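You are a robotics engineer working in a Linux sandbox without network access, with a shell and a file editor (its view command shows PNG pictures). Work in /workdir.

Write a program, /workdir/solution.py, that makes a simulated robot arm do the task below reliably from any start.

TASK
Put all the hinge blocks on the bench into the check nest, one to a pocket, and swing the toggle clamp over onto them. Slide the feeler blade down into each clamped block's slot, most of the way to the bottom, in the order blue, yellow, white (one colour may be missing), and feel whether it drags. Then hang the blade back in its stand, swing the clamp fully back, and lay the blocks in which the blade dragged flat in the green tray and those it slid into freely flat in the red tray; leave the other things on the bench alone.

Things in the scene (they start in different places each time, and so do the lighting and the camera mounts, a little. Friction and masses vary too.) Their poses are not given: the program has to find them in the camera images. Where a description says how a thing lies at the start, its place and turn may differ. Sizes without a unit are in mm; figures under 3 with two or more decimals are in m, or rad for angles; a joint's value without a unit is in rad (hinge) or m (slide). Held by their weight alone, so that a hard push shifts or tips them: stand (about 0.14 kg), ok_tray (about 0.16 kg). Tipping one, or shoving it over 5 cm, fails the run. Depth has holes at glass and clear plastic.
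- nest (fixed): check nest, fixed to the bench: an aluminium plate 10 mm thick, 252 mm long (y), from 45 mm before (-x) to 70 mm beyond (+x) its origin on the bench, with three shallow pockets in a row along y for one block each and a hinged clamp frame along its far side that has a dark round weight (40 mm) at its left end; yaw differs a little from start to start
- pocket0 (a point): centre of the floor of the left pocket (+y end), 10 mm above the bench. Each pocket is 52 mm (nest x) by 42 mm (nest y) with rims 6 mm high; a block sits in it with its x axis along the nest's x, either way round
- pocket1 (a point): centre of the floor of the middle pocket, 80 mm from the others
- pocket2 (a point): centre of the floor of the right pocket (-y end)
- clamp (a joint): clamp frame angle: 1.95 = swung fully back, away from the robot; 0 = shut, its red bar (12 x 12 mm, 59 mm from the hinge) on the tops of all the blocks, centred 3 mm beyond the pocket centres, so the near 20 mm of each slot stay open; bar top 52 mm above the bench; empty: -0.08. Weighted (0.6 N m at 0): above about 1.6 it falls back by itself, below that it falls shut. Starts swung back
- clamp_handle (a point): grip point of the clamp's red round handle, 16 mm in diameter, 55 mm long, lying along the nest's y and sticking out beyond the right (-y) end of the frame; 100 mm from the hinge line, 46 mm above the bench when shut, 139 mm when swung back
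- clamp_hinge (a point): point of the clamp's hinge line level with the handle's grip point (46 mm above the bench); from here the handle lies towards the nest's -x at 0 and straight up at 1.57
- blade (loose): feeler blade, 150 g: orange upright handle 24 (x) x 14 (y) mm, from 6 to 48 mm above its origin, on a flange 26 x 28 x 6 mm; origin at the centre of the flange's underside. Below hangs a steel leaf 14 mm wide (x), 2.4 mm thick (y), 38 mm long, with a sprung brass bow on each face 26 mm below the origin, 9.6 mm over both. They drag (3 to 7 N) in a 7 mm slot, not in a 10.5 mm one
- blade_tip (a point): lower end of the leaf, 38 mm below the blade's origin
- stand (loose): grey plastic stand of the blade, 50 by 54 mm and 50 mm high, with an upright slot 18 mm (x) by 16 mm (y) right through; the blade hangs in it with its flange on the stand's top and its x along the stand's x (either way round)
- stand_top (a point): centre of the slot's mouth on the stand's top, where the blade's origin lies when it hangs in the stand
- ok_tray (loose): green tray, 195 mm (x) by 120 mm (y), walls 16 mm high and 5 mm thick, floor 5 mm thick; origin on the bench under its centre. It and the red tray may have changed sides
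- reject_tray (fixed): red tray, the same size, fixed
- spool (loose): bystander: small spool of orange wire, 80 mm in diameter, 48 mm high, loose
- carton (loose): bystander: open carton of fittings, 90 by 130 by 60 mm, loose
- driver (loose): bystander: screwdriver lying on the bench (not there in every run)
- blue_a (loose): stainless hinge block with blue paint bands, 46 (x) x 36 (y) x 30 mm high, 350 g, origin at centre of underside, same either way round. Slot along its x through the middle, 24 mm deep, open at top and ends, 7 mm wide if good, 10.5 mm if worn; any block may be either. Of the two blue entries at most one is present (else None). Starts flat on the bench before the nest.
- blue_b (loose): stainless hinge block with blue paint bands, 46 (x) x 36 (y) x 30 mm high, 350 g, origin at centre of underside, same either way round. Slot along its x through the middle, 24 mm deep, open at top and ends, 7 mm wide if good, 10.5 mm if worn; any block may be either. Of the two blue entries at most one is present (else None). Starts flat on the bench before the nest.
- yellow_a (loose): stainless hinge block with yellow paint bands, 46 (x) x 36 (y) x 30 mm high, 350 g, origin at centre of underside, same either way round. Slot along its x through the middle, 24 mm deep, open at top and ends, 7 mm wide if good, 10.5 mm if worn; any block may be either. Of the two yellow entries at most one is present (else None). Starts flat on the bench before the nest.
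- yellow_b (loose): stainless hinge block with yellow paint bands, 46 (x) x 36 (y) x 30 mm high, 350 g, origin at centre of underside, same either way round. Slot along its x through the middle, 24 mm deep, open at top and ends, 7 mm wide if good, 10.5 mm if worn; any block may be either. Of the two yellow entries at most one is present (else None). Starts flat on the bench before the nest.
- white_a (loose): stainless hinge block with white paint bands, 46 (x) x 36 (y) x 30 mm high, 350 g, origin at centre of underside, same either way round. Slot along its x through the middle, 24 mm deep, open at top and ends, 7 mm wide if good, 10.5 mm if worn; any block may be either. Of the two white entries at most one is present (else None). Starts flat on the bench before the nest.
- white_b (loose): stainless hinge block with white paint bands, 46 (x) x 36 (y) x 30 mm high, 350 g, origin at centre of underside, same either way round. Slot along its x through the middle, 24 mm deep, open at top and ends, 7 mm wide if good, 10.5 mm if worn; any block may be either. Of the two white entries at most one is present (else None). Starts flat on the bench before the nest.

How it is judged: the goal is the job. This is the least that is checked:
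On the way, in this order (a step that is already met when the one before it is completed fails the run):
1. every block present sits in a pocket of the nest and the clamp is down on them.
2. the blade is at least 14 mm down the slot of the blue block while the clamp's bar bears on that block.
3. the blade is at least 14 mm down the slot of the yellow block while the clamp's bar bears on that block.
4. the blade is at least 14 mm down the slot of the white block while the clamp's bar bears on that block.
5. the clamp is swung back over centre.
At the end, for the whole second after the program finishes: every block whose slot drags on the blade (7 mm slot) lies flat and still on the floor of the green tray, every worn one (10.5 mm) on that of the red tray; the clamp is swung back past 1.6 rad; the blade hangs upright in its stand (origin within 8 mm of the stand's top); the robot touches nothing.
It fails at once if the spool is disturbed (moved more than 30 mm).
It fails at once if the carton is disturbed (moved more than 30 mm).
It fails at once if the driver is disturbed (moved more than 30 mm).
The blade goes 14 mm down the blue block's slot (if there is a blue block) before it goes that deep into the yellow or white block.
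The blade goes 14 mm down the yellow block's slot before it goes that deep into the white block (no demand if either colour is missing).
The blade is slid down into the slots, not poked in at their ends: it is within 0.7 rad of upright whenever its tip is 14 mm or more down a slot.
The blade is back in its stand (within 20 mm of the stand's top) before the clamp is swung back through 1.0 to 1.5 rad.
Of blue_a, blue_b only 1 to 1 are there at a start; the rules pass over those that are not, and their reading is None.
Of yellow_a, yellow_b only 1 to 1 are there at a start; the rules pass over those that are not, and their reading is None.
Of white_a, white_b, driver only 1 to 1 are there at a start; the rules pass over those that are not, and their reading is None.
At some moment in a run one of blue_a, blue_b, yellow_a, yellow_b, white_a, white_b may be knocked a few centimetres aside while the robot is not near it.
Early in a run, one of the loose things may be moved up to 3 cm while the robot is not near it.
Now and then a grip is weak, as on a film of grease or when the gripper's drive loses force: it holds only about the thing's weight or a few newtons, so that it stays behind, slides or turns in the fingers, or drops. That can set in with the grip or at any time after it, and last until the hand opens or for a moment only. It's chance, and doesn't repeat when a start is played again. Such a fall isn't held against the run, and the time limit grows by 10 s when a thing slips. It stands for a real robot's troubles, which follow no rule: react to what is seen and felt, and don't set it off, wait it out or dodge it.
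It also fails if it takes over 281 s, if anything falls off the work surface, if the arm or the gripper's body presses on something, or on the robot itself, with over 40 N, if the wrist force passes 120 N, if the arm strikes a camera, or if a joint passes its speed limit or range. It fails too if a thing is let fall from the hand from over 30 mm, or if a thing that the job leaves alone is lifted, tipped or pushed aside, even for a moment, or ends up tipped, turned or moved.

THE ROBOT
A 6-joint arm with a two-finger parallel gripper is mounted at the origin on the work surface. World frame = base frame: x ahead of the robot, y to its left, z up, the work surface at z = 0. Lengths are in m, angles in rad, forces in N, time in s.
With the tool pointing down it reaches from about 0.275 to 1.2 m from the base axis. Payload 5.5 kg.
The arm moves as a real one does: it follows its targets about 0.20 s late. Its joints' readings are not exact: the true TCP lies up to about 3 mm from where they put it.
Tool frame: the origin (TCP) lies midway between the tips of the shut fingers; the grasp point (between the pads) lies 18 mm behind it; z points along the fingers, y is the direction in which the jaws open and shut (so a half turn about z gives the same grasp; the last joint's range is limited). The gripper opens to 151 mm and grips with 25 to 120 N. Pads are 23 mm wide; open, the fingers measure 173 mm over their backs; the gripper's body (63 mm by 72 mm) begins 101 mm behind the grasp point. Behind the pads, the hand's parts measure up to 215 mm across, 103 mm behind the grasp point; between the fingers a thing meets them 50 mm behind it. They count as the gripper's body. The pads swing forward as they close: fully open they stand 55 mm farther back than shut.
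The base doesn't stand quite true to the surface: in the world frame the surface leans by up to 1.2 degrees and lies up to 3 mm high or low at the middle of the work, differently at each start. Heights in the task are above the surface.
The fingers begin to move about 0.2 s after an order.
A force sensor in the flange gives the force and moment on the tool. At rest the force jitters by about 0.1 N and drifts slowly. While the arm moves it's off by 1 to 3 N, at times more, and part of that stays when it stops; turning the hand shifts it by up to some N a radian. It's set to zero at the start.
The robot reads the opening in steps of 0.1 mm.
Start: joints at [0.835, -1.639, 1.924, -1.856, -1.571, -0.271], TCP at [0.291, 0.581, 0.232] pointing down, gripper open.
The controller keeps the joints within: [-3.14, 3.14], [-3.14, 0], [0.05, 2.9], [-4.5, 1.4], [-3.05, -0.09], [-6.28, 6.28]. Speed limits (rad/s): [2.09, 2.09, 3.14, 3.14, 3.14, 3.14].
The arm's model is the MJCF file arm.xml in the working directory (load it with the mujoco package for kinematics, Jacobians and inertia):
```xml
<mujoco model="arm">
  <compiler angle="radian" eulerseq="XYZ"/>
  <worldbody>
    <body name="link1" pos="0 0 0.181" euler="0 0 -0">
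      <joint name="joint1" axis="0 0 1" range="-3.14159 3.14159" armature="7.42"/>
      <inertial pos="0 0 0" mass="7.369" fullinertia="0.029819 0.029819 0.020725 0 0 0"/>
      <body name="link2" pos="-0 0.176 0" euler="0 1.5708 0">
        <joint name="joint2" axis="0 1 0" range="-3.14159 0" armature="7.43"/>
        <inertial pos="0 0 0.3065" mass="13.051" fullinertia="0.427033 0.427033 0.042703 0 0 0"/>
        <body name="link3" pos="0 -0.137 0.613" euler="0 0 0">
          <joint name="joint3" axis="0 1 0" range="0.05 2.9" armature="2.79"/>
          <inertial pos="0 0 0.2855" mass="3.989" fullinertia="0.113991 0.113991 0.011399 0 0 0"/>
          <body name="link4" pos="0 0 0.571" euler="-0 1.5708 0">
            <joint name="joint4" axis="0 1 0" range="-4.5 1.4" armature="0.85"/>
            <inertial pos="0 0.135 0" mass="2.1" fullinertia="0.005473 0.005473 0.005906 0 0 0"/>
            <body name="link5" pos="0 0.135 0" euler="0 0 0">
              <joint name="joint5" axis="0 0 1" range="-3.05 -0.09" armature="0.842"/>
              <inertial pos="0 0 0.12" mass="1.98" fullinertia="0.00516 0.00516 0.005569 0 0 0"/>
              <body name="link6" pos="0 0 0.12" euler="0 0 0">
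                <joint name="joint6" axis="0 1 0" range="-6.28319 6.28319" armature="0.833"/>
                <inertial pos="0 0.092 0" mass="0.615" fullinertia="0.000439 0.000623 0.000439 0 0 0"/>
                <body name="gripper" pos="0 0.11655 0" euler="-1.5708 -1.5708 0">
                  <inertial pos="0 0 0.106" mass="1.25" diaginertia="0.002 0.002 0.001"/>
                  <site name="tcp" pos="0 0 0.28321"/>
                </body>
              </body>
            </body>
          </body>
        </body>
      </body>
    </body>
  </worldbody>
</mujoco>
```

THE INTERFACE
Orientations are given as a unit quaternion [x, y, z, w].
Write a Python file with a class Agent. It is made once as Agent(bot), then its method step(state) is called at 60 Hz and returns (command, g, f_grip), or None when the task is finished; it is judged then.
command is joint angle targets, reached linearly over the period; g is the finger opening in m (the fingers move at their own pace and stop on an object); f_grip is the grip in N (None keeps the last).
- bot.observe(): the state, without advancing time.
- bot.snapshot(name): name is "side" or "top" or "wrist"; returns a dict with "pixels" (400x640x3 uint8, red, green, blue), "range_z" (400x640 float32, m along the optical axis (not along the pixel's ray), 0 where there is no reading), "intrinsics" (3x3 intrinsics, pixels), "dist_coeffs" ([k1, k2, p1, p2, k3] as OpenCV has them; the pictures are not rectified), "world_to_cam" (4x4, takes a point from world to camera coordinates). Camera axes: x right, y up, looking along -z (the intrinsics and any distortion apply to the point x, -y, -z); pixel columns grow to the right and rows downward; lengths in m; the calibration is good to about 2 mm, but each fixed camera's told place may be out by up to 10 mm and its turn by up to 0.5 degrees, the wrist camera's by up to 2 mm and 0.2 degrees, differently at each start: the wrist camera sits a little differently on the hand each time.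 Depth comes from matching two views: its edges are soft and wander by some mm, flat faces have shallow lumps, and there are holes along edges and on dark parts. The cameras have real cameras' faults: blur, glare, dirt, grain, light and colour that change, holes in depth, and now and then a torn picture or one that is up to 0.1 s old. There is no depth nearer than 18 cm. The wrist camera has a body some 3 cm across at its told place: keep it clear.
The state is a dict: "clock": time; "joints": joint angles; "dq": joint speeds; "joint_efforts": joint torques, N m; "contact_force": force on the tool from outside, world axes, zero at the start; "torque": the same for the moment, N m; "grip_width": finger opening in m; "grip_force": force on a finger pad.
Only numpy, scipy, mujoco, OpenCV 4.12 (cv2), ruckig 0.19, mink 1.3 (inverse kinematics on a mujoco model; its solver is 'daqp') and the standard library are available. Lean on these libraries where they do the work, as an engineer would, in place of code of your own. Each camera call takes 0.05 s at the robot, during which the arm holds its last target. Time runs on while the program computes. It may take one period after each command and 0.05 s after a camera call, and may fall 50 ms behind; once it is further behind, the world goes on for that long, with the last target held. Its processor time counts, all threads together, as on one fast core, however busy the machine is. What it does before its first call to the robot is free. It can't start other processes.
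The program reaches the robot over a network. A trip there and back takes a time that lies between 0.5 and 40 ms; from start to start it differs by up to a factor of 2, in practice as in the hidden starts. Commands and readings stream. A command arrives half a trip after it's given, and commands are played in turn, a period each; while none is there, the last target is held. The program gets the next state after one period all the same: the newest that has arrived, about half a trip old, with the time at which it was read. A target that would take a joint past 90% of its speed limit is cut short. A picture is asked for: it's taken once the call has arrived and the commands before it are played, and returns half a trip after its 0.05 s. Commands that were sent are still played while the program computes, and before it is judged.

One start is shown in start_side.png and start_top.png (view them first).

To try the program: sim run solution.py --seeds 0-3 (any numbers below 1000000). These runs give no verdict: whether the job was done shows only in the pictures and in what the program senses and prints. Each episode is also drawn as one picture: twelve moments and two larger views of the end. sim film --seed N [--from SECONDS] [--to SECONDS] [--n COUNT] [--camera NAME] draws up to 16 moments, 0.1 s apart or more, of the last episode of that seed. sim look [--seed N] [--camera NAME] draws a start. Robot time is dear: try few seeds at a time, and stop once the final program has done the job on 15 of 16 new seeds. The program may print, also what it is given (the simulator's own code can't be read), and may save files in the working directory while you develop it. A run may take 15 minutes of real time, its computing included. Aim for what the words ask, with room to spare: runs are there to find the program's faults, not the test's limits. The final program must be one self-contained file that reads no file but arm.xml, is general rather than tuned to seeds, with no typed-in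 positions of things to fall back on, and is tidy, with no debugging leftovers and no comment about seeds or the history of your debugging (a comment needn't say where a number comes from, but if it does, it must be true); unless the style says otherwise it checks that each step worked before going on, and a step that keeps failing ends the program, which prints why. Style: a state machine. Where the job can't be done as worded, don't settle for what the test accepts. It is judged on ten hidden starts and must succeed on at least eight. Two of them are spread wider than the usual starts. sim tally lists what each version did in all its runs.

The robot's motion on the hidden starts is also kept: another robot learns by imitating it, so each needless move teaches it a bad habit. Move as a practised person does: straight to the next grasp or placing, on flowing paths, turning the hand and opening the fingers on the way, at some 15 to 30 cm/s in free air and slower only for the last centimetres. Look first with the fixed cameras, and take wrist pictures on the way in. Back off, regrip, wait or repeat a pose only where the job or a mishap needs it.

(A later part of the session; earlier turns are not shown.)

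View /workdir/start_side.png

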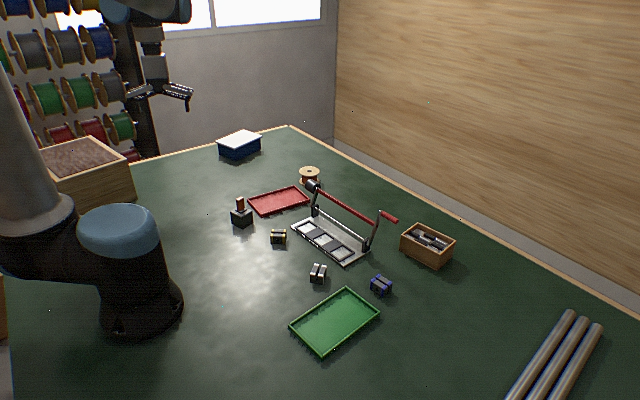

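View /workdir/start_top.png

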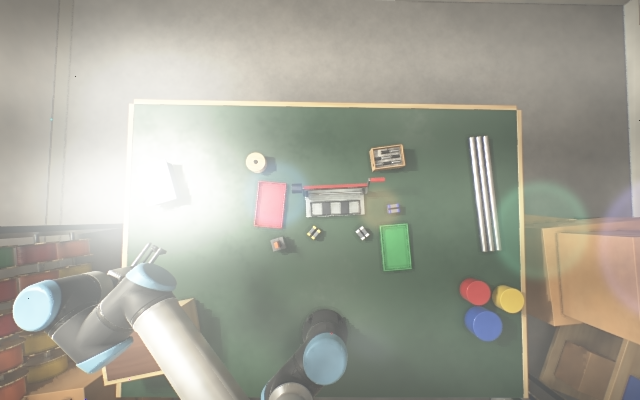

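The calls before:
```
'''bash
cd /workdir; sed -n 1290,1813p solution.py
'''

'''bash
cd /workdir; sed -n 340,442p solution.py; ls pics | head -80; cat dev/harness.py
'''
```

```text
    def take(self, thing):
        """From above a thing that has just been sighted, go down and grip it."""
        arm = self.arm
        grasp = self.plan_grasp(thing)
        if grasp is None:
            raise Setback(f'there is no room for the fingers round the {thing.name}')
        change = to_coordinates(grasp.tool) - arm.goal
        if np.hypot(*change[:2]) > 0.02 or abs(change[3]) > 0.6:
            self.say(f'the {thing.name} has moved: looking again from straight above it')
            return
        arm.opening = grasp.opening
        yield from self.reach(grasp.tool)
        arm.opening, arm.grip = 0.0, GRIP
        yield from self.fingers_stop()
        if abs(arm.width - grasp.width) > 0.0045 or arm.width < 0.0005:
            arm.opening = grasp.opening + 0.01
            yield from self.fingers_stop()
            yield from self.lift_off()
            raise Setback(f'the fingers closed to {arm.width / MM:.0f} mm on the {thing.name}')
        self.in_hand = inv(grasp.tool) @ thing.pose
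        self.squeezes.clear()
        self.held, self.held_width, thing.place = thing, arm.width, 'hand'
        if lean_of(thing.pose) > 0.3:
            yield from self.draw_clear(thing)

    def draw_clear(self, thing):
        """Lift a fallen thing, after sliding it out from under whatever overhangs it."""
        arm, obstacles = self.arm, self.scene.obstacles()
        obstacles = obstacles[np.linalg.norm(obstacles - thing.pose[:3, 3], axis=1) < 0.2]
        tool = from_coordinates(arm.goal)

        def is_free(slide):
            way = [pose(*share * slide, 0.001) for share in (0.3, 0.6, 1.0)]
            way += [pose(*slide, z) for z in np.arange(0.01, 0.06, 0.01)]
            return all(thing.shape.gap(step @ thing.pose, obstacles).min(initial=1) > -0.0015
                       and hand_gap(step @ tool, arm.width, arm.width, obstacles) > 0 for step in way)

        slides = [np.zeros(2)] + [length * pose(yaw=k * np.pi / 4)[:2, 0] for length in (0.03, 0.06) for k in range(8)]
        slide = next(filter(is_free, slides), slides[0])
        if slide.any():
            arm.head_for(pose(*slide, 0.001) @ tool, 0.05)
            yield from self.until(lambda: arm.remaining < 0.1)
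        arm.head_for_height(arm.goal[Z] + 0.06, 0.12)
        yield from self.until(lambda: arm.remaining < 0.25)

    def reach(self, tool):
        """Line the open fingers up with a grasp and slide them in along their length."""
        arm = self.arm
        if is_tilted(tool):
            yield from self.travel(tool @ pose(z=-0.04))
            arm.head_for(tool @ pose(z=-0.008), 0.08)
            yield from self.until(lambda: arm.remaining < 0.15)
            arm.head_for(tool, 0.015)
        else:
            side_step = arm.head_for(tool, keep_height=True)
            yield from self.until(lambda: side_step.remaining < 0.3 and arm.width > arm.opening - 0.008)
            arm.head_for_height(tool[2, 3], 0.15)
        zero = arm.wrench(8)
        while arm.legs:
            if arm.wrench(2)[Z] - zero[Z] > 12:
                yield from self.back_off(arm.actual[Z] + 0.04)
                raise Setback('the fingers ran into something')
            yield from self.tick()

    def lower(self, tool, edge):
        """Lower the load to just above its place, slowly past an edge that lies this far above it."""
        arm, z = self.arm, tool[2, 3]
        resting = apply(tool @ self.in_hand, self.held.shape.centre)[2]
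        zero = arm.wrench(12)
        side_step = arm.head_for(tool, keep_height=True)
        yield from self.until(lambda: side_step.remaining < 0.3)
        stages = [(z + edge + 0.003, 0.1), (z + edge - 0.003, 0.025), (z + 0.001, 0.08)]
        if edge < 0.01:
            stages[1:] = [(z + 0.001, 0.022)]
        while arm.wrench(2)[Z] - zero[Z] < 7:
            if stages and arm.remaining < 0.17:
                arm.head_for_height(*stages.pop(0))
            if not arm.legs and arm.actual[Z] < arm.goal[Z] + 0.002:
                return
            yield from self.tick()
        arm.halt()
        arm.base[Z] = arm.actual[Z] + 0.0005
        yield from self.wait(0.2)
        view = self.look('wrist')
        self.refit_held(view, suspect=True)
        short = apply(view.tool @ self.in_hand, self.held.shape.centre)[2] - resting
        if short > 0.003:
            name = self.held.name
            yield from self.back_off(arm.actual[Z] + HOVER)
            raise Setback(f'the {name} met something {short / MM:.0f} mm above its place')

    def release(self):
        arm, thing = self.arm, self.held
        thing.pose, thing.place, self.held = arm.tool @ self.in_hand, 'bench', None
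        arm.opening = self.held_width + 0.02
        yield from self.until(lambda: arm.width > arm.opening - 0.005, 1.5)

    def lift_off(self):
        """Draw the open fingers back along their length."""
        arm = self.arm
        leg = arm.head_for(from_coordinates(arm.goal) @ pose(z=-0.04))
        if is_tilted(arm.tool):
            yield from self.until(lambda: leg.remaining < 0.15)

    def swing_clamp(self, end):
        """Grip the handle from above and lead it round the hinge."""
        arm, scene = self.arm, self.scene
        start = scene.clamp
        handle = (clamp_pose(scene.nest, start) @ HANDLE_POINT)[:3, 3]
        tool = self.easiest([pose(*handle, yaw_of(scene.nest) + side * np.pi / 2) @ DOWN for side in (-1, 1)])
        yield from self.travel(pose(z=HOVER + HANDLE_RADIUS) @ tool, 0.04)
        T = self.sight_handle(start)
        if scene.clamp != start:
            raise Setback('the clamp is not as it was left')
        tool[:3, 3] = (T @ HANDLE_POINT)[:3, 3] - (0.024 if end > start else 0.018) * UP
        yield from self.reach(tool)
        arm.opening, arm.grip = 0.0, 25
        zero = arm.wrench(6)
        yield from self.fingers_stop()
        gripped = abs(arm.width - 0.016) < 0.004
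        if gripped:
            gripped = yield from self.lead_handle(start, end, zero)
        arm.opening = 0.04
        yield from self.until(lambda: arm.width > 0.034, 1.5)
        if not gripped:
            yield from self.back_off(0.19)
            yield from self.wait(0.5)
        self.sight_handle(end)
        yield from self.lift_off()
        if scene.clamp != end:
            raise Setback('the handle got away')

    def lead_handle(self, start, end, zero):
        """Follow the handle's arc, giving way along the radius; returns whether the grip lasted.

        On its way up the round handle rolls down the pad that pushes it, and would wedge if
        it were made to slide, so there the hand rises by the rolled length as well.
        """
        arm, nest = self.arm, self.scene.nest
        stop = min(end, CLAMP_BACK - 0.04)
        rising = stop > start

        def point(angle):
            rolled = rising * HANDLE_RADIUS * min(angle, 1.3)
            return (clamp_pose(nest, angle) @ HANDLE_POINT)[:3, 3] + rolled * UP

        def offset(progress):
            return np.r_[point(start + progress * (stop - start)) - point(start), 0, 0, 0]

        leg = arm.add(Leg(offset, 0.1 * abs(stop - start), 0.12))
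        angles = deque([start], maxlen=round(LAG / DT))
        while abs(angles[0] - stop) > 0.01:
            angles.append(start + leg.progress * (stop - start))
            force = (arm.wrench(3) - zero)[:3]
            if arm.width < 0.012 or np.linalg.norm(force) > 70:
                arm.halt()
                return False
            outward = -clamp_pose(nest, angles[0])[:3, 0]
            arm.give_way(outward, 0.00016 * (force @ outward - 4 * rising))
            yield from self.tick()
        return True

    def tool_for(self, target):
        """The easier tool pose that brings the load to a pose, either way round."""
        return self.easiest([target @ flip @ inv(self.in_hand) for flip in FLIPS])

    def tool_over_slot(self, block, depth):
        local = inv(self.scene.nest) @ block.pose
        yaw = wrap(yaw_of(local), np.pi)
        y = local[1, 3] + (LEAF_X - local[0, 3]) * np.tan(yaw)
        return self.tool_for(self.scene.nest @ pose(LEAF_X, y, local[2, 3] + BLOCK_HEIGHT + LEAF - depth, yaw))

    def is_safe(self, tool):
        """Whether the hand can let go of a load at this pose. Only a tilted hand is in doubt."""
        return not is_tilted(tool) or (base_room(tool) > 0
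                                       and hand_gap(tool, 0.03, 0.066, self.scene.obstacles(STAND)) > 0)

    def easiest(self, tools):
        return min(tools, key=lambda tool: awkwardness(tool, self.arm.goal[3]) + 30 * (not self.is_safe(tool)))

    def can_hang(self, in_hand):
        return any(self.is_safe(self.scene.stand @ STAND_TOP @ flip @ inv(in_hand)) for flip in FLIPS)

    # ---- moving

    def tick(self):
        """One control period, with an eye on the load."""
        yield
        arm, thing = self.arm, self.held
        if thing is None:
            return
        self.squeezes.append(arm.state['grip_force'])
        lost = arm.width < max(self.held_width - 0.004, self.held_width / 3)
        faltering = self.squeezes[-1] < 0.6 * max(self.squeezes)
        lead = arm.now[:3] - arm.actual[:3]
        sinking = lead[Z] < -0.002 and np.hypot(*lead[:2]) < 0.015
        if sinking and (lost or faltering):
            # The fingers would come down on top of a load that falls out of them.
            arm.halt()
            arm.base[Z] = arm.actual[Z] - 0.6 * lead[Z]
        if lost:
            self.held = None
            self.doubt_last_gauging()
            thing.pose, thing.place = arm.tool @ self.in_hand, 'dropped'
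            thing.pose[2, 3] = min(thing.pose[2, 3], 0.01 if thing.shape is BLOCK else 0.06)
            raise Setback(f'the {thing.name} slipped out of the fingers')
        if sinking and faltering:
            self.squeezes.clear()
            raise Setback(f'the grip on the {thing.name} is giving way')

    def until(self, condition, timeout=8.0):
        for _ in range(round(timeout / DT)):
            if condition():
                return
            yield from self.tick()

    def wait(self, seconds):
        yield from self.until(lambda: False, seconds)

    def brake(self):
        while self.arm.legs and self.arm.pace > 0:
            self.arm.pace -= DT / 0.25
            yield
        self.arm.halt()

    def back_off(self, z):
        self.arm.halt()
        self.arm.base[Z] = self.arm.actual[Z]
        self.arm.head_for_height(z)
        yield from self.until(lambda: not self.arm.legs)

    def fingers_stop(self):
        yield from self.wait(0.25)
        widths = deque(maxlen=5)
        for _ in range(round(2 / DT)):
            widths.append(self.arm.width)
            if len(widths) == widths.maxlen and np.ptp(widths) < 0.0003:
                return
            yield from self.tick()

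    def clear_height(self, obstacles, start, end):
        """Lowest TCP height at which the hand and its load pass between two sets of coordinates."""
        hang = max(0.0, apply(self.in_hand, self.held.shape.corners)[:, 2].max()) if self.held else 0.0
        if not any(is_tilted(from_coordinates(c)) for c in (start, end)):
            return upright_clearance(obstacles, start, end, hang)
        way = np.linspace(start, end, 8)
        way[:, Z] = upright_clearance(obstacles, start, end, 0.08 if self.held else 0.03)
        while min(hand_gap(from_coordinates(c), 0.03, 0.066, obstacles) for c in way) < 0.015:
            way[:, Z] += 0.03
        return way[0, Z]

    def set_off(self, tool):
        """Rise as high as the way needs, and start across as soon as the hand is clear."""
        arm, target = self.arm, to_coordinates(tool)
        obstacles, start = self.scene.obstacles(), arm.goal
        span = np.linalg.norm((target - start)[:2])
        if span < 0.008 and np.linalg.norm((target - start)[3:]) < 0.1:
            return arm.head_for(tool)
        needed = max(self.clear_height(obstacles, begin, target) for begin in (start, arm.now))
        cruise = max(needed + 0.006, target[Z] + min(0.03, 0.18 * span))
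        if cruise > start[Z]:
            arm.head_for_height(cruise)
        nearby = start + (target - start) * min(1.0, 0.04 / max(span, 1e-6))
        needed = max(self.clear_height(obstacles, start, nearby) - 0.008, needed - 0.04)
        yield from self.until(lambda: arm.now[Z] >= min(needed, arm.goal[Z] - 0.001))
        leg = arm.head_for(tool, keep_height=True)
        if cruise < start[Z] - 0.01:
            arm.head_for_height(cruise, min(0.2, (start[Z] - cruise) / leg.remaining * 1.5))
        return leg

    def arrive(self, tool):
        """Curve down to a pose; returns when the hand is straight above it and still sinking."""
        arm, target, obstacles = self.arm, to_coordinates(tool), self.scene.obstacles()
        arm.head_for(tool, keep_height=True)
        drop = target[Z] - arm.goal[Z]
        descent = Leg.straight(np.eye(6)[Z] * drop, np.clip(abs(drop) / 0.6, 0.01, 0.22))
        tilted = is_tilted(tool) or is_tilted(arm.tool)

        def may_descend():
            if arm.remaining < 0.2:
                return True
            return (not tilted and arm.remaining < descent.remaining - 0.35
                    and self.clear_height(obstacles, arm.now, target) < target[Z] + 0.012)

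        def lined_up():
            return np.all(np.abs(arm.actual - target) < [0.002, 0.002, 0.03, 0.03, 0.02, 0.02])

        yield from self.until(may_descend)
        arm.add(descent)
        yield from self.until(lined_up, 3.0)

    def travel(self, tool, opening=None):
        """Go to a pose. The fingers widen at once, but narrow only when they are clear."""
        if opening:
            self.arm.opening = max(self.arm.opening, opening)
        yield from self.set_off(tool)
        if opening:
            self.arm.opening = opening
        yield from self.arrive(tool)
        if opening:
            yield from self.until(lambda: self.arm.width > opening - 0.005, 1.0)

    # ---- seeing

    def look(self, name, relevel=False):
        shot = self.bot.snapshot(name)
        if name not in self.rays:
            self.rays[name] = pixel_rays(shot)
        camera = inv(np.array(shot['world_to_cam']))
        if name != 'wrist':
            return View(shot, self.rays[name], inv(self.arm.bench) @ camera)
        tool = camera @ inv(self.camera_in_tool)
        camera = tool @ pose(y=-np.mean(self.camera_offsets or [0.0])) @ self.camera_in_tool
        view = View(shot, self.rays[name], inv(self.arm.bench) @ camera)
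        if relevel:
            self.arm.relevel(view.plane)
            view = View(shot, self.rays[name], inv(self.arm.bench) @ camera)
        else:
            self.arm.relevel([0, 0, np.clip(view.plane @ [*self.arm.actual[:2], 1], -0.002, 0.002)])
        view.hide_hand(view.camera @ inv(camera) @ tool, self.arm.width)
        return view

    def look_for(self, is_there):
        """A wrist view that passes a test, or None. A faulty picture is given a second chance."""
        return next(filter(is_there, (self.look('wrist') for _ in range(2))), None)

    def scenery(self, view, *left_out):
        load = [(self.held.shape, view.tool @ self.in_hand)] if self.held and self.held not in left_out else []
        return self.scene.bodies(*left_out) + load

    def refit_nest(self, view, blurs=(3, 2, 0)):
        scene = self.scene
        if view.share_seen(NEST, scene.nest) < 0.25:
            return False
        patch = Patch(view, NEST, scene.nest, self.scenery(view, NEST), stride=2)
        T = patch.fit(scene.nest, FLAT, blurs)
        if patch.quality(T) < 0.7:
            return False
        scene.nest = T
        return True

    def refit_held(self, view, suspect=False):
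        """Measure how the load sits in the hand; returns whether it has clearly shifted there.

        Changes within the noise are passed over unless the grip is suspect. The jaws centre
        the load, so a block's apparent place across them calibrates the camera.
        """
        thing, expected = self.held, view.tool @ self.in_hand
        scenery = self.scenery(view, thing)
        freedoms = (X, Y, Z, RX + np.argmax(np.abs(self.in_hand[1, :3])))
        patch = Patch(view, thing.shape, expected, scenery, stride=2)
        T = patch.fit(expected, freedoms, (3, 2, 0, 0))
        if patch.quality(T) < 0.55 or lean_of(inv(expected) @ T) > 0.1:
            patch = Patch(view, thing.shape, expected, scenery, margin=0.03, stride=2)
            pivot = pose(z=-0.012)
            guesses = [view.tool @ pivot @ pose(z=slide) @ turn([0, pitch, 0]) @ inv(pivot) @ self.in_hand
                       for slide in np.arange(0, 0.031, 0.006) for pitch in np.arange(-0.75, 0.8, 0.15)]
            guesses = [T, *sorted(guesses, key=patch.cost)[:3]]
            T = min((patch.fit(guess, freedoms) for guess in guesses), key=patch.cost)
        seen = inv(view.tool) @ T
        off_centre = apply(seen, thing.shape.centre)[1]
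        seen = pose(y=-off_centre) @ seen
        turned = np.linalg.norm(Rotation.from_matrix((seen @ inv(self.in_hand))[:3, :3]).as_rotvec())
        slid = np.linalg.norm((seen - self.in_hand)[:3, 3])
        if patch.quality(T) < 0.4:
            return False
        if suspect or slid > 0.002 or turned > (0.1 if thing.shape is BLOCK else 0.06):
            self.in_hand = seen
        elif thing.shape is BLOCK:
            self.camera_offsets.append(np.mean(self.camera_offsets or [0.0]) + off_centre)
            view.shift(view.tool @ pose(y=-off_centre) @ inv(view.tool))
        return slid > 0.003 or turned > 0.1

    def check_blade(self, view):
        """A gauging counts only if the blade has kept its place in the fingers since."""
        if self.refit_held(view) and self.last_gauged:
            self.doubt_last_gauging()
            raise Setback('the blade has shifted in the fingers')
        self.last_gauged = None

    def doubt_last_gauging(self):
        if self.last_gauged:
            self.last_gauged.drags, self.last_gauged = None, None

    def resight(self, view, block, radius, any_way_up=False):
        scenery = self.scenery(view, block)
        T = flat_block(view, block.pose, radius, scenery)
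        if T is None and any_way_up:
            T = any_pose(view, BLOCK, BLOCK_BODY, block.pose, radius + 0.04, scenery)
        if T is not None:
            self.scene.note_block(block, T, view)
        return T is not None

    def refit_seated(self, view, block):
        patch = Patch(view, BLOCK, block.pose, self.scenery(view, block))
        T = patch.fit(block.pose, FLAT, (2, 1, 0))
        if patch.quality(T) < 0.5 or not is_slot_up(patch, T):
            return False
        block.pose = T
        return True

    def has_changed(self, view, shape, T, *left_out):
        """Whether a thing's place is in plain view and does not show it as it is known."""
        if view.share_seen(shape, T) < 0.75:
            return False
        return Patch(view, shape, T, self.scenery(view, *left_out), stride=2).quality(T) < 0.55

    def glance_around(self, view):
        """Bring the loose blocks and the stand up to date from a picture, while the arm moves on."""
        scene = self.scene
        for block in [block for block in scene.blocks if block.place == 'bench']:
            unseen = not block.tints and view.share_seen(BLOCK, block.pose) > 0.6
            if unseen or self.has_changed(view, BLOCK, block.pose, block):
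                self.resight(view, block, 0.05)
                yield from self.wait(2 * DT)
        self.discover(view)
        yield from self.wait(2 * DT)
        self.glance_at_stand(view)

    def discover(self, view):
        """Take in a block that the fixed cameras have missed, unless it is a known one that has moved."""
        blocks = self.scene.blocks
        T = flat_block(view, view.tool, 0.25, self.scenery(view)) if len(blocks) < 3 else None
        if T is None:
            return
        moved = [block for block in blocks if block.place in ('bench', 'lost') and distance(block.pose, T) < 0.1
                 and Patch(view, BLOCK, block.pose, self.scenery(view, block)).quality(block.pose) < 0.4]
        if not moved:
            blocks.append(Thing(BLOCK, T))
        self.scene.note_block((moved or blocks)[-1], T, view)

    def sight_blade(self, view, radius):
        """Find the blade: in its stand if it is there, else any way up."""
        blade = self.scene.blade
        if distance(blade.pose, self.scene.stand) < radius and self.sight_blade_in_stand(view):
            return True
        T = any_pose(view, BLADE, BLADE_HANDLE, blade.pose, radius + 0.06, self.scenery(view, blade))
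        if T is not None:
            blade.pose, blade.place = T, 'bench'
        return T is not None

    def sight_blade_in_stand(self, view):
        scene, blade = self.scene, self.scene.blade
        scenery = self.scenery(view, blade, STAND)
        grid = local_grid(view, scene.stand[:3, 3], 0.09, 0.003)
        grid.erase(scenery, 0.002)
        rough, _ = grid.match(STAND, grid.between(0.042, 0.11), half_circle(12)[:6], 0.05)
        patch = Patch(view, STAND_WITH_BLADE, rough, scenery, margin=0.015, stride=2)
        guesses = [patch.fit(T, FLAT, (4, 3, 2)) for T in (rough, rough @ QUARTER_TURN)]
        stand = patch.fit(min(guesses, key=patch.cost), FLAT, (2, 1))
        if patch.quality(stand) < 0.5:
            return False
        patch = Patch(view, BLADE, stand @ STAND_TOP, scenery + [(STAND, stand)])
        T = patch.fit(stand @ STAND_TOP, FLAT, (2, 1, 0))
        if patch.quality(T) < 0.55:
            return False
        scene.stand, blade.pose, blade.place = stand, T, 'stand'
        return True

    def glance_at_stand(self, view):
        """Note how the stand stands, so that the hand can keep clear of it and turn to suit it."""
        if self.has_changed(view, STAND_WITH_BLADE, self.scene.stand, STAND, BLADE):
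            self.sight_blade_in_stand(view)

    def refit_light_things(self, view):
        """A falling thing may have shoved a tray or the stand."""
        scene = self.scene
        for name, T in scene.trays.items():
            if view.share_seen(TRAY, T) > 0.35:
                self.refit_tray(view, name, 0.05)
        if scene.blade.place == 'stand':
            self.glance_at_stand(view)
        elif view.share_seen(STAND, scene.stand) > 0.5:
            self.refit_stand(view)

    def refit_stand(self, view):
        scene = self.scene
        patch = Patch(view, STAND, scene.stand, self.scenery(view, STAND), stride=2)
        T = patch.fit(scene.stand, FLAT, (6, 4, 2, 0))
        if patch.quality(T) > 0.6:
            scene.stand = T

    def find_tray(self, name):
        """Look for a tray afresh with the fixed cameras."""
        overview = Overview([self.look('top'), self.look('side')])
        overview.erase(nest_bodies(inv(self.overview_shift) @ self.scene.nest, CLAMP_BACK), 0.012)
        trays = overview.trays()
        if name not in trays:
            raise Setback(f'the {name} tray is not to be seen')
        self.scene.trays[name] = self.overview_shift @ trays[name]

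    def refit_tray(self, view, name, radius):
        scene = self.scene
        T = scene.trays[name]
        scenery = self.scenery(view, name)
        if radius:
            grid = local_grid(view, T[:3, 3], radius + 0.12, 0.004)
            grid.erase(scenery, 0.004)
            T, _ = grid.match(TRAY, grid.between(0.0025, 0.02), yaw_of(T) + np.linspace(-0.3, 0.3, 9), radius)
        patch = Patch(view, TRAY, T, scenery, margin=0.02, stride=3)
        T = patch.fit(T, FLAT, (8, 8, 4, 2) if radius else (6, 3, 2))
        colours = view.around(T[:3, 3], 0.06, 0.02)[1]
        if patch.quality(T) < 0.62 or len(colours) == 0:
            return False
        redness = np.median(colours[:, 0].astype(int) - colours[:, 1])
        if redness * (1 if name == 'red' else -1) < -20:
            return False
        scene.trays[name] = T
        scene.trays_seen.add(name)
        return True

    def sight_handle(self, expected):
        """See whether the clamp is shut or back; returns its pose as fitted to the handle."""
        scene = self.scene
        for _ in range(2):
            view = self.look('wrist')
            for angle in sorted((0.0, CLAMP_BACK), key=lambda angle: angle != expected):
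                T = clamp_pose(scene.nest, angle)
                patch = Patch(view, HANDLE, T, self.scenery(view, CLAMP) + [(CLAMP_FRAME, T)])
                fitted = patch.fit(T, (X, Y, Z), (4, 3, 2, 0))
                if patch.quality(fitted) > 0.3 and np.linalg.norm((fitted - T)[:3, 3]) < 0.012:
                    scene.clamp = angle
                    return fitted
        raise Setback('the handle of the clamp is not to be seen')
```

```text

    def covered(self, bodies, margin):
        mask = np.zeros(self.size, np.uint8)
        for shape, T in bodies:
            for box in zip(shape.low, shape.high):
                corners = apply(T, list(itertools.product(*zip(*box))))
                hull = cv2.convexHull(np.int32((corners[:, 1::-1] - self.corner[::-1]) / self.cell))
                cv2.fillConvexPoly(mask, hull, 1)
                cv2.polylines(mask, [hull], True, 1, 1 + 2 * int(margin / self.cell))
        return mask > 0

    def between(self, low, high):
        """Evidence for a thing between two heights: 1 there, -1 where lower, else 0."""
        return np.clip((self.height - low) / 0.003, -1, 1) * (self.known & (self.height < high))

    def match(self, shape, evidence, yaws, radius=np.inf):
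        """Best pose for the shape's outline, with evidence for it inside and against it round about.

        Places lose favour towards `radius` from the middle of the grid. Returns the pose and
        a score, which is 1 for a perfect match that is seen in full.
        """
        inner = np.round(shape.size[1::-1] / self.cell / 2 - 0.5).astype(int) * 2 + 1
        outer = inner + 2 * max(2, round(0.008 / self.cell))
        side = int(np.hypot(*self.size))
        offsets = ((np.arange(side, dtype=np.float32) - side / 2) * self.cell / radius) ** 2
        handicap = 0.15 * np.add.outer(offsets, offsets) ** 2
        best = None, -np.inf
        for yaw in yaws:
            warp = cv2.getRotationMatrix2D((0, 0), -np.degrees(yaw), 1)
            warp[:, 2] = side / 2 - warp[:, :2] @ self.size[::-1] / 2
            turned = cv2.warpAffine(np.float32(evidence), warp, (side, side))
            within, overall = (cv2.boxFilter(turned, -1, tuple(size), normalize=False) for size in (inner, outer))
            total = inner.prod() + 0.7 * (outer.prod() - inner.prod())
            _, score, _, cell = cv2.minMaxLoc((within - 0.7 * (overall - within)) / total - handicap)
            if score > best[1]:
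                xy = ((cv2.invertAffineTransform(warp) @ [*cell, 1])[::-1] + 0.5) * self.cell + self.corner
                best = pose(*xy, 0, yaw) @ pose(*-shape.centre[:2]), score
        return best


def local_grid(view, centre, radius, cell, top=0.12):
    return Grid(view.around(centre, radius, top)[0], [(c - radius, c + radius) for c in centre[:2]], cell)


def half_circle(count):
    return np.arange(count) * np.pi / count - np.pi / 2


class Overview:
    """The whole bench as the fixed cameras show it, to within a centimetre or so."""

    def __init__(self, views):
        self.views, self.grids, self.hues = views, [], []
        for view in views:
            keep = view.valid & (np.abs(view.points[..., 2] - 0.09) < 0.11)
            grid = Grid(view.points[keep], REACH, 0.006)
            red, green, blue = np.float32(view.rgb[keep]).T
            self.grids.append(grid)
            self.hues.append(grid.mean((red - green) / (red + green + blue + 30)))

    def erase(self, bodies, margin):
        for grid in self.grids:
            grid.erase(bodies, margin)

    def match(self, shape, evidence, yaws):
        """Match on evidence from each camera; the first camera has the most say."""
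        return self.grids[0].match(shape, 0.65 * evidence[0] + 0.35 * evidence[1], yaws)

    def nest(self):
        evidence = [grid.between(0.0075, 0.07) for grid in self.grids]
        T, score = self.match(NEST, evidence, np.arange(-0.8, 0.81, 0.08))
        return T if score > 0.25 else None

    def stand(self):
        """The stand is the narrow thing, taller than the blocks, with the blade's handle on top."""
        best = None, 0.0
        for grid, trust in zip(self.grids, (1.0, 0.5)):
            tall = ndimage.binary_closing(grid.known & (grid.height > 0.036), np.ones((2, 2)))
            labels, count = ndimage.label(tall)
            for k in range(1, count + 1):
                cells = np.argwhere(labels == k)
                heights = grid.height[tuple(cells.T)]
                area = len(cells) * grid.cell ** 2 / STAND.size[:2].prod()
                if np.ptp(cells, axis=0).max() * grid.cell > 0.1 or not 0.06 < heights.max() < 0.115:
                    continue
                score = trust * min(area, 1 / area) * (0.4 < np.median(heights) / 0.1 < 0.66)
                if score > max(best[1], 0.15):
                    best = pose(*(cells.mean(0) + 0.5) * grid.cell + grid.corner), score
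        return best[0]

    def trays(self):
        """The trays by colour, from their low step above the bench and their hue against it."""
        found = {}
        for name, sign in (('red', 1), ('green', -1)):
            evidence = []
            for grid, hue in zip(self.grids, self.hues):
                low = grid.known & (grid.height < 0.02)
                for other in found.values():
                    low &= ~grid.covered([(TRAY, other)], 0.0)
                weight = cv2.blur(np.float32(low), (61, 61)) + 1e-6
                rise = grid.height - cv2.blur(grid.height * low, (61, 61)) / weight
                tint = sign * (hue - np.median(hue[low]))
                evidence.append(low * (np.clip(rise / 0.003 - 0.7, -1, 1) + np.clip(tint / 0.04 - 1, -1, 1)) / 2)
a.png
b.png
c.png
film_11_1.png
film_11_2.png
film_13_1.png
film_13_2.png
film_17_0.png
film_17_1.png
film_17_3.png
film_17_4.png
film_21_0.png
film_21_5.png
film_21_6.png
film_21_7.png
film_25_10.png
film_25_6.png
film_25_8.png
film_25_9.png
film_29_10.png
film_29_11.png
film_29_12.png
film_29_8.png
film_33_10.png
film_33_11.png
film_33_12.png
film_33_13.png
film_37_11.png
film_37_14.png
film_37_15.png
film_37_16.png
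film_45_20.png
film_45_21.png
film_45_22.png
film_45_23.png
film_45_24.png
film_45_25.png
film_45_26.png
film_45_27.png
film_7_0.png
film_7_1.png
film_7_2.png
film_7_3.png
film_7_4.png
film_9_1.png
look_1.png
look_2.png
look_3.png
look_4.png
part_0_2.png
part_1_6.png
part_2_11.png


# ---- development harness
import pickle, time, traceback, copy
np.set_printoptions(precision=2,suppress=True,linewidth=170)
_Agent=Agent
class _Bot:
    def __init__(s,b,a): s.b=b; s.a=a; s.shots=[]
    def snapshot(s,n):
        d=s.b.snapshot(n); a=s.a
        s.shots.append(dict(d,name=n,st=a.arm.state,bench=a.arm.bench,title=a.title,offs=list(a.camera_offsets),cit=a.camera_in_tool,
            bodies=[(sh.boxes,T) for sh,T in a.scene.bodies()] if a.scene else [],in_hand=a.in_hand if a.held else None))
        return d
    def observe(s): return s.b.observe()
class Agent(_Agent):
    def __init__(s,bot):
        s.title='';s.log=[];s.lines=[];super().__init__(_Bot(bot,s));s.mem={}
    def say(s,t):
        s.title=t; s.lines.append('%6.1f %s'%(s.arm.state['clock'],t)); super().say(t)
    def dbg(s,*a):
        s.lines.append('       '+' '.join('%.2f'%x if isinstance(x,(float,np.floating)) else str(x) for x in a))
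    def step(s,st):
        t=time.process_time()
        try:
            r=super().step(st)
            if r is not None: r=inject(s,st,r)
        except Exception:
            print(traceback.format_exc()); r=None
        s.log.append(dict(st,now=s.arm.now,act=s.arm.actual,cpu=time.process_time()-t,title=s.title,g=s.arm.opening))
        if r is None or (np.linalg.norm(st["contact_force"])>36 and st["clock"]>s.mem.get("d",0)+1):
            s.mem["d"]=st["clock"]
            key='%s_%d'%(TAG,int(abs(s.bot.shots[1]['world_to_cam'][0][3])*1e6)%10000)
            pickle.dump(([dict(d,pixels=cv2.imencode('.jpg',d['pixels'])[1],range_z=cv2.imencode('.png',np.uint16(np.clip(d['range_z'],0,6)*1e4+.5))[1]) for d in s.bot.shots],s.log,s.lines),open('/workdir/data/%s.pk'%key,'wb')); print('log',key)
            open('/workdir/data/%s.txt'%key,'w').write('\n'.join(s.lines))
        return r
def inject(s,st,r): return r
```

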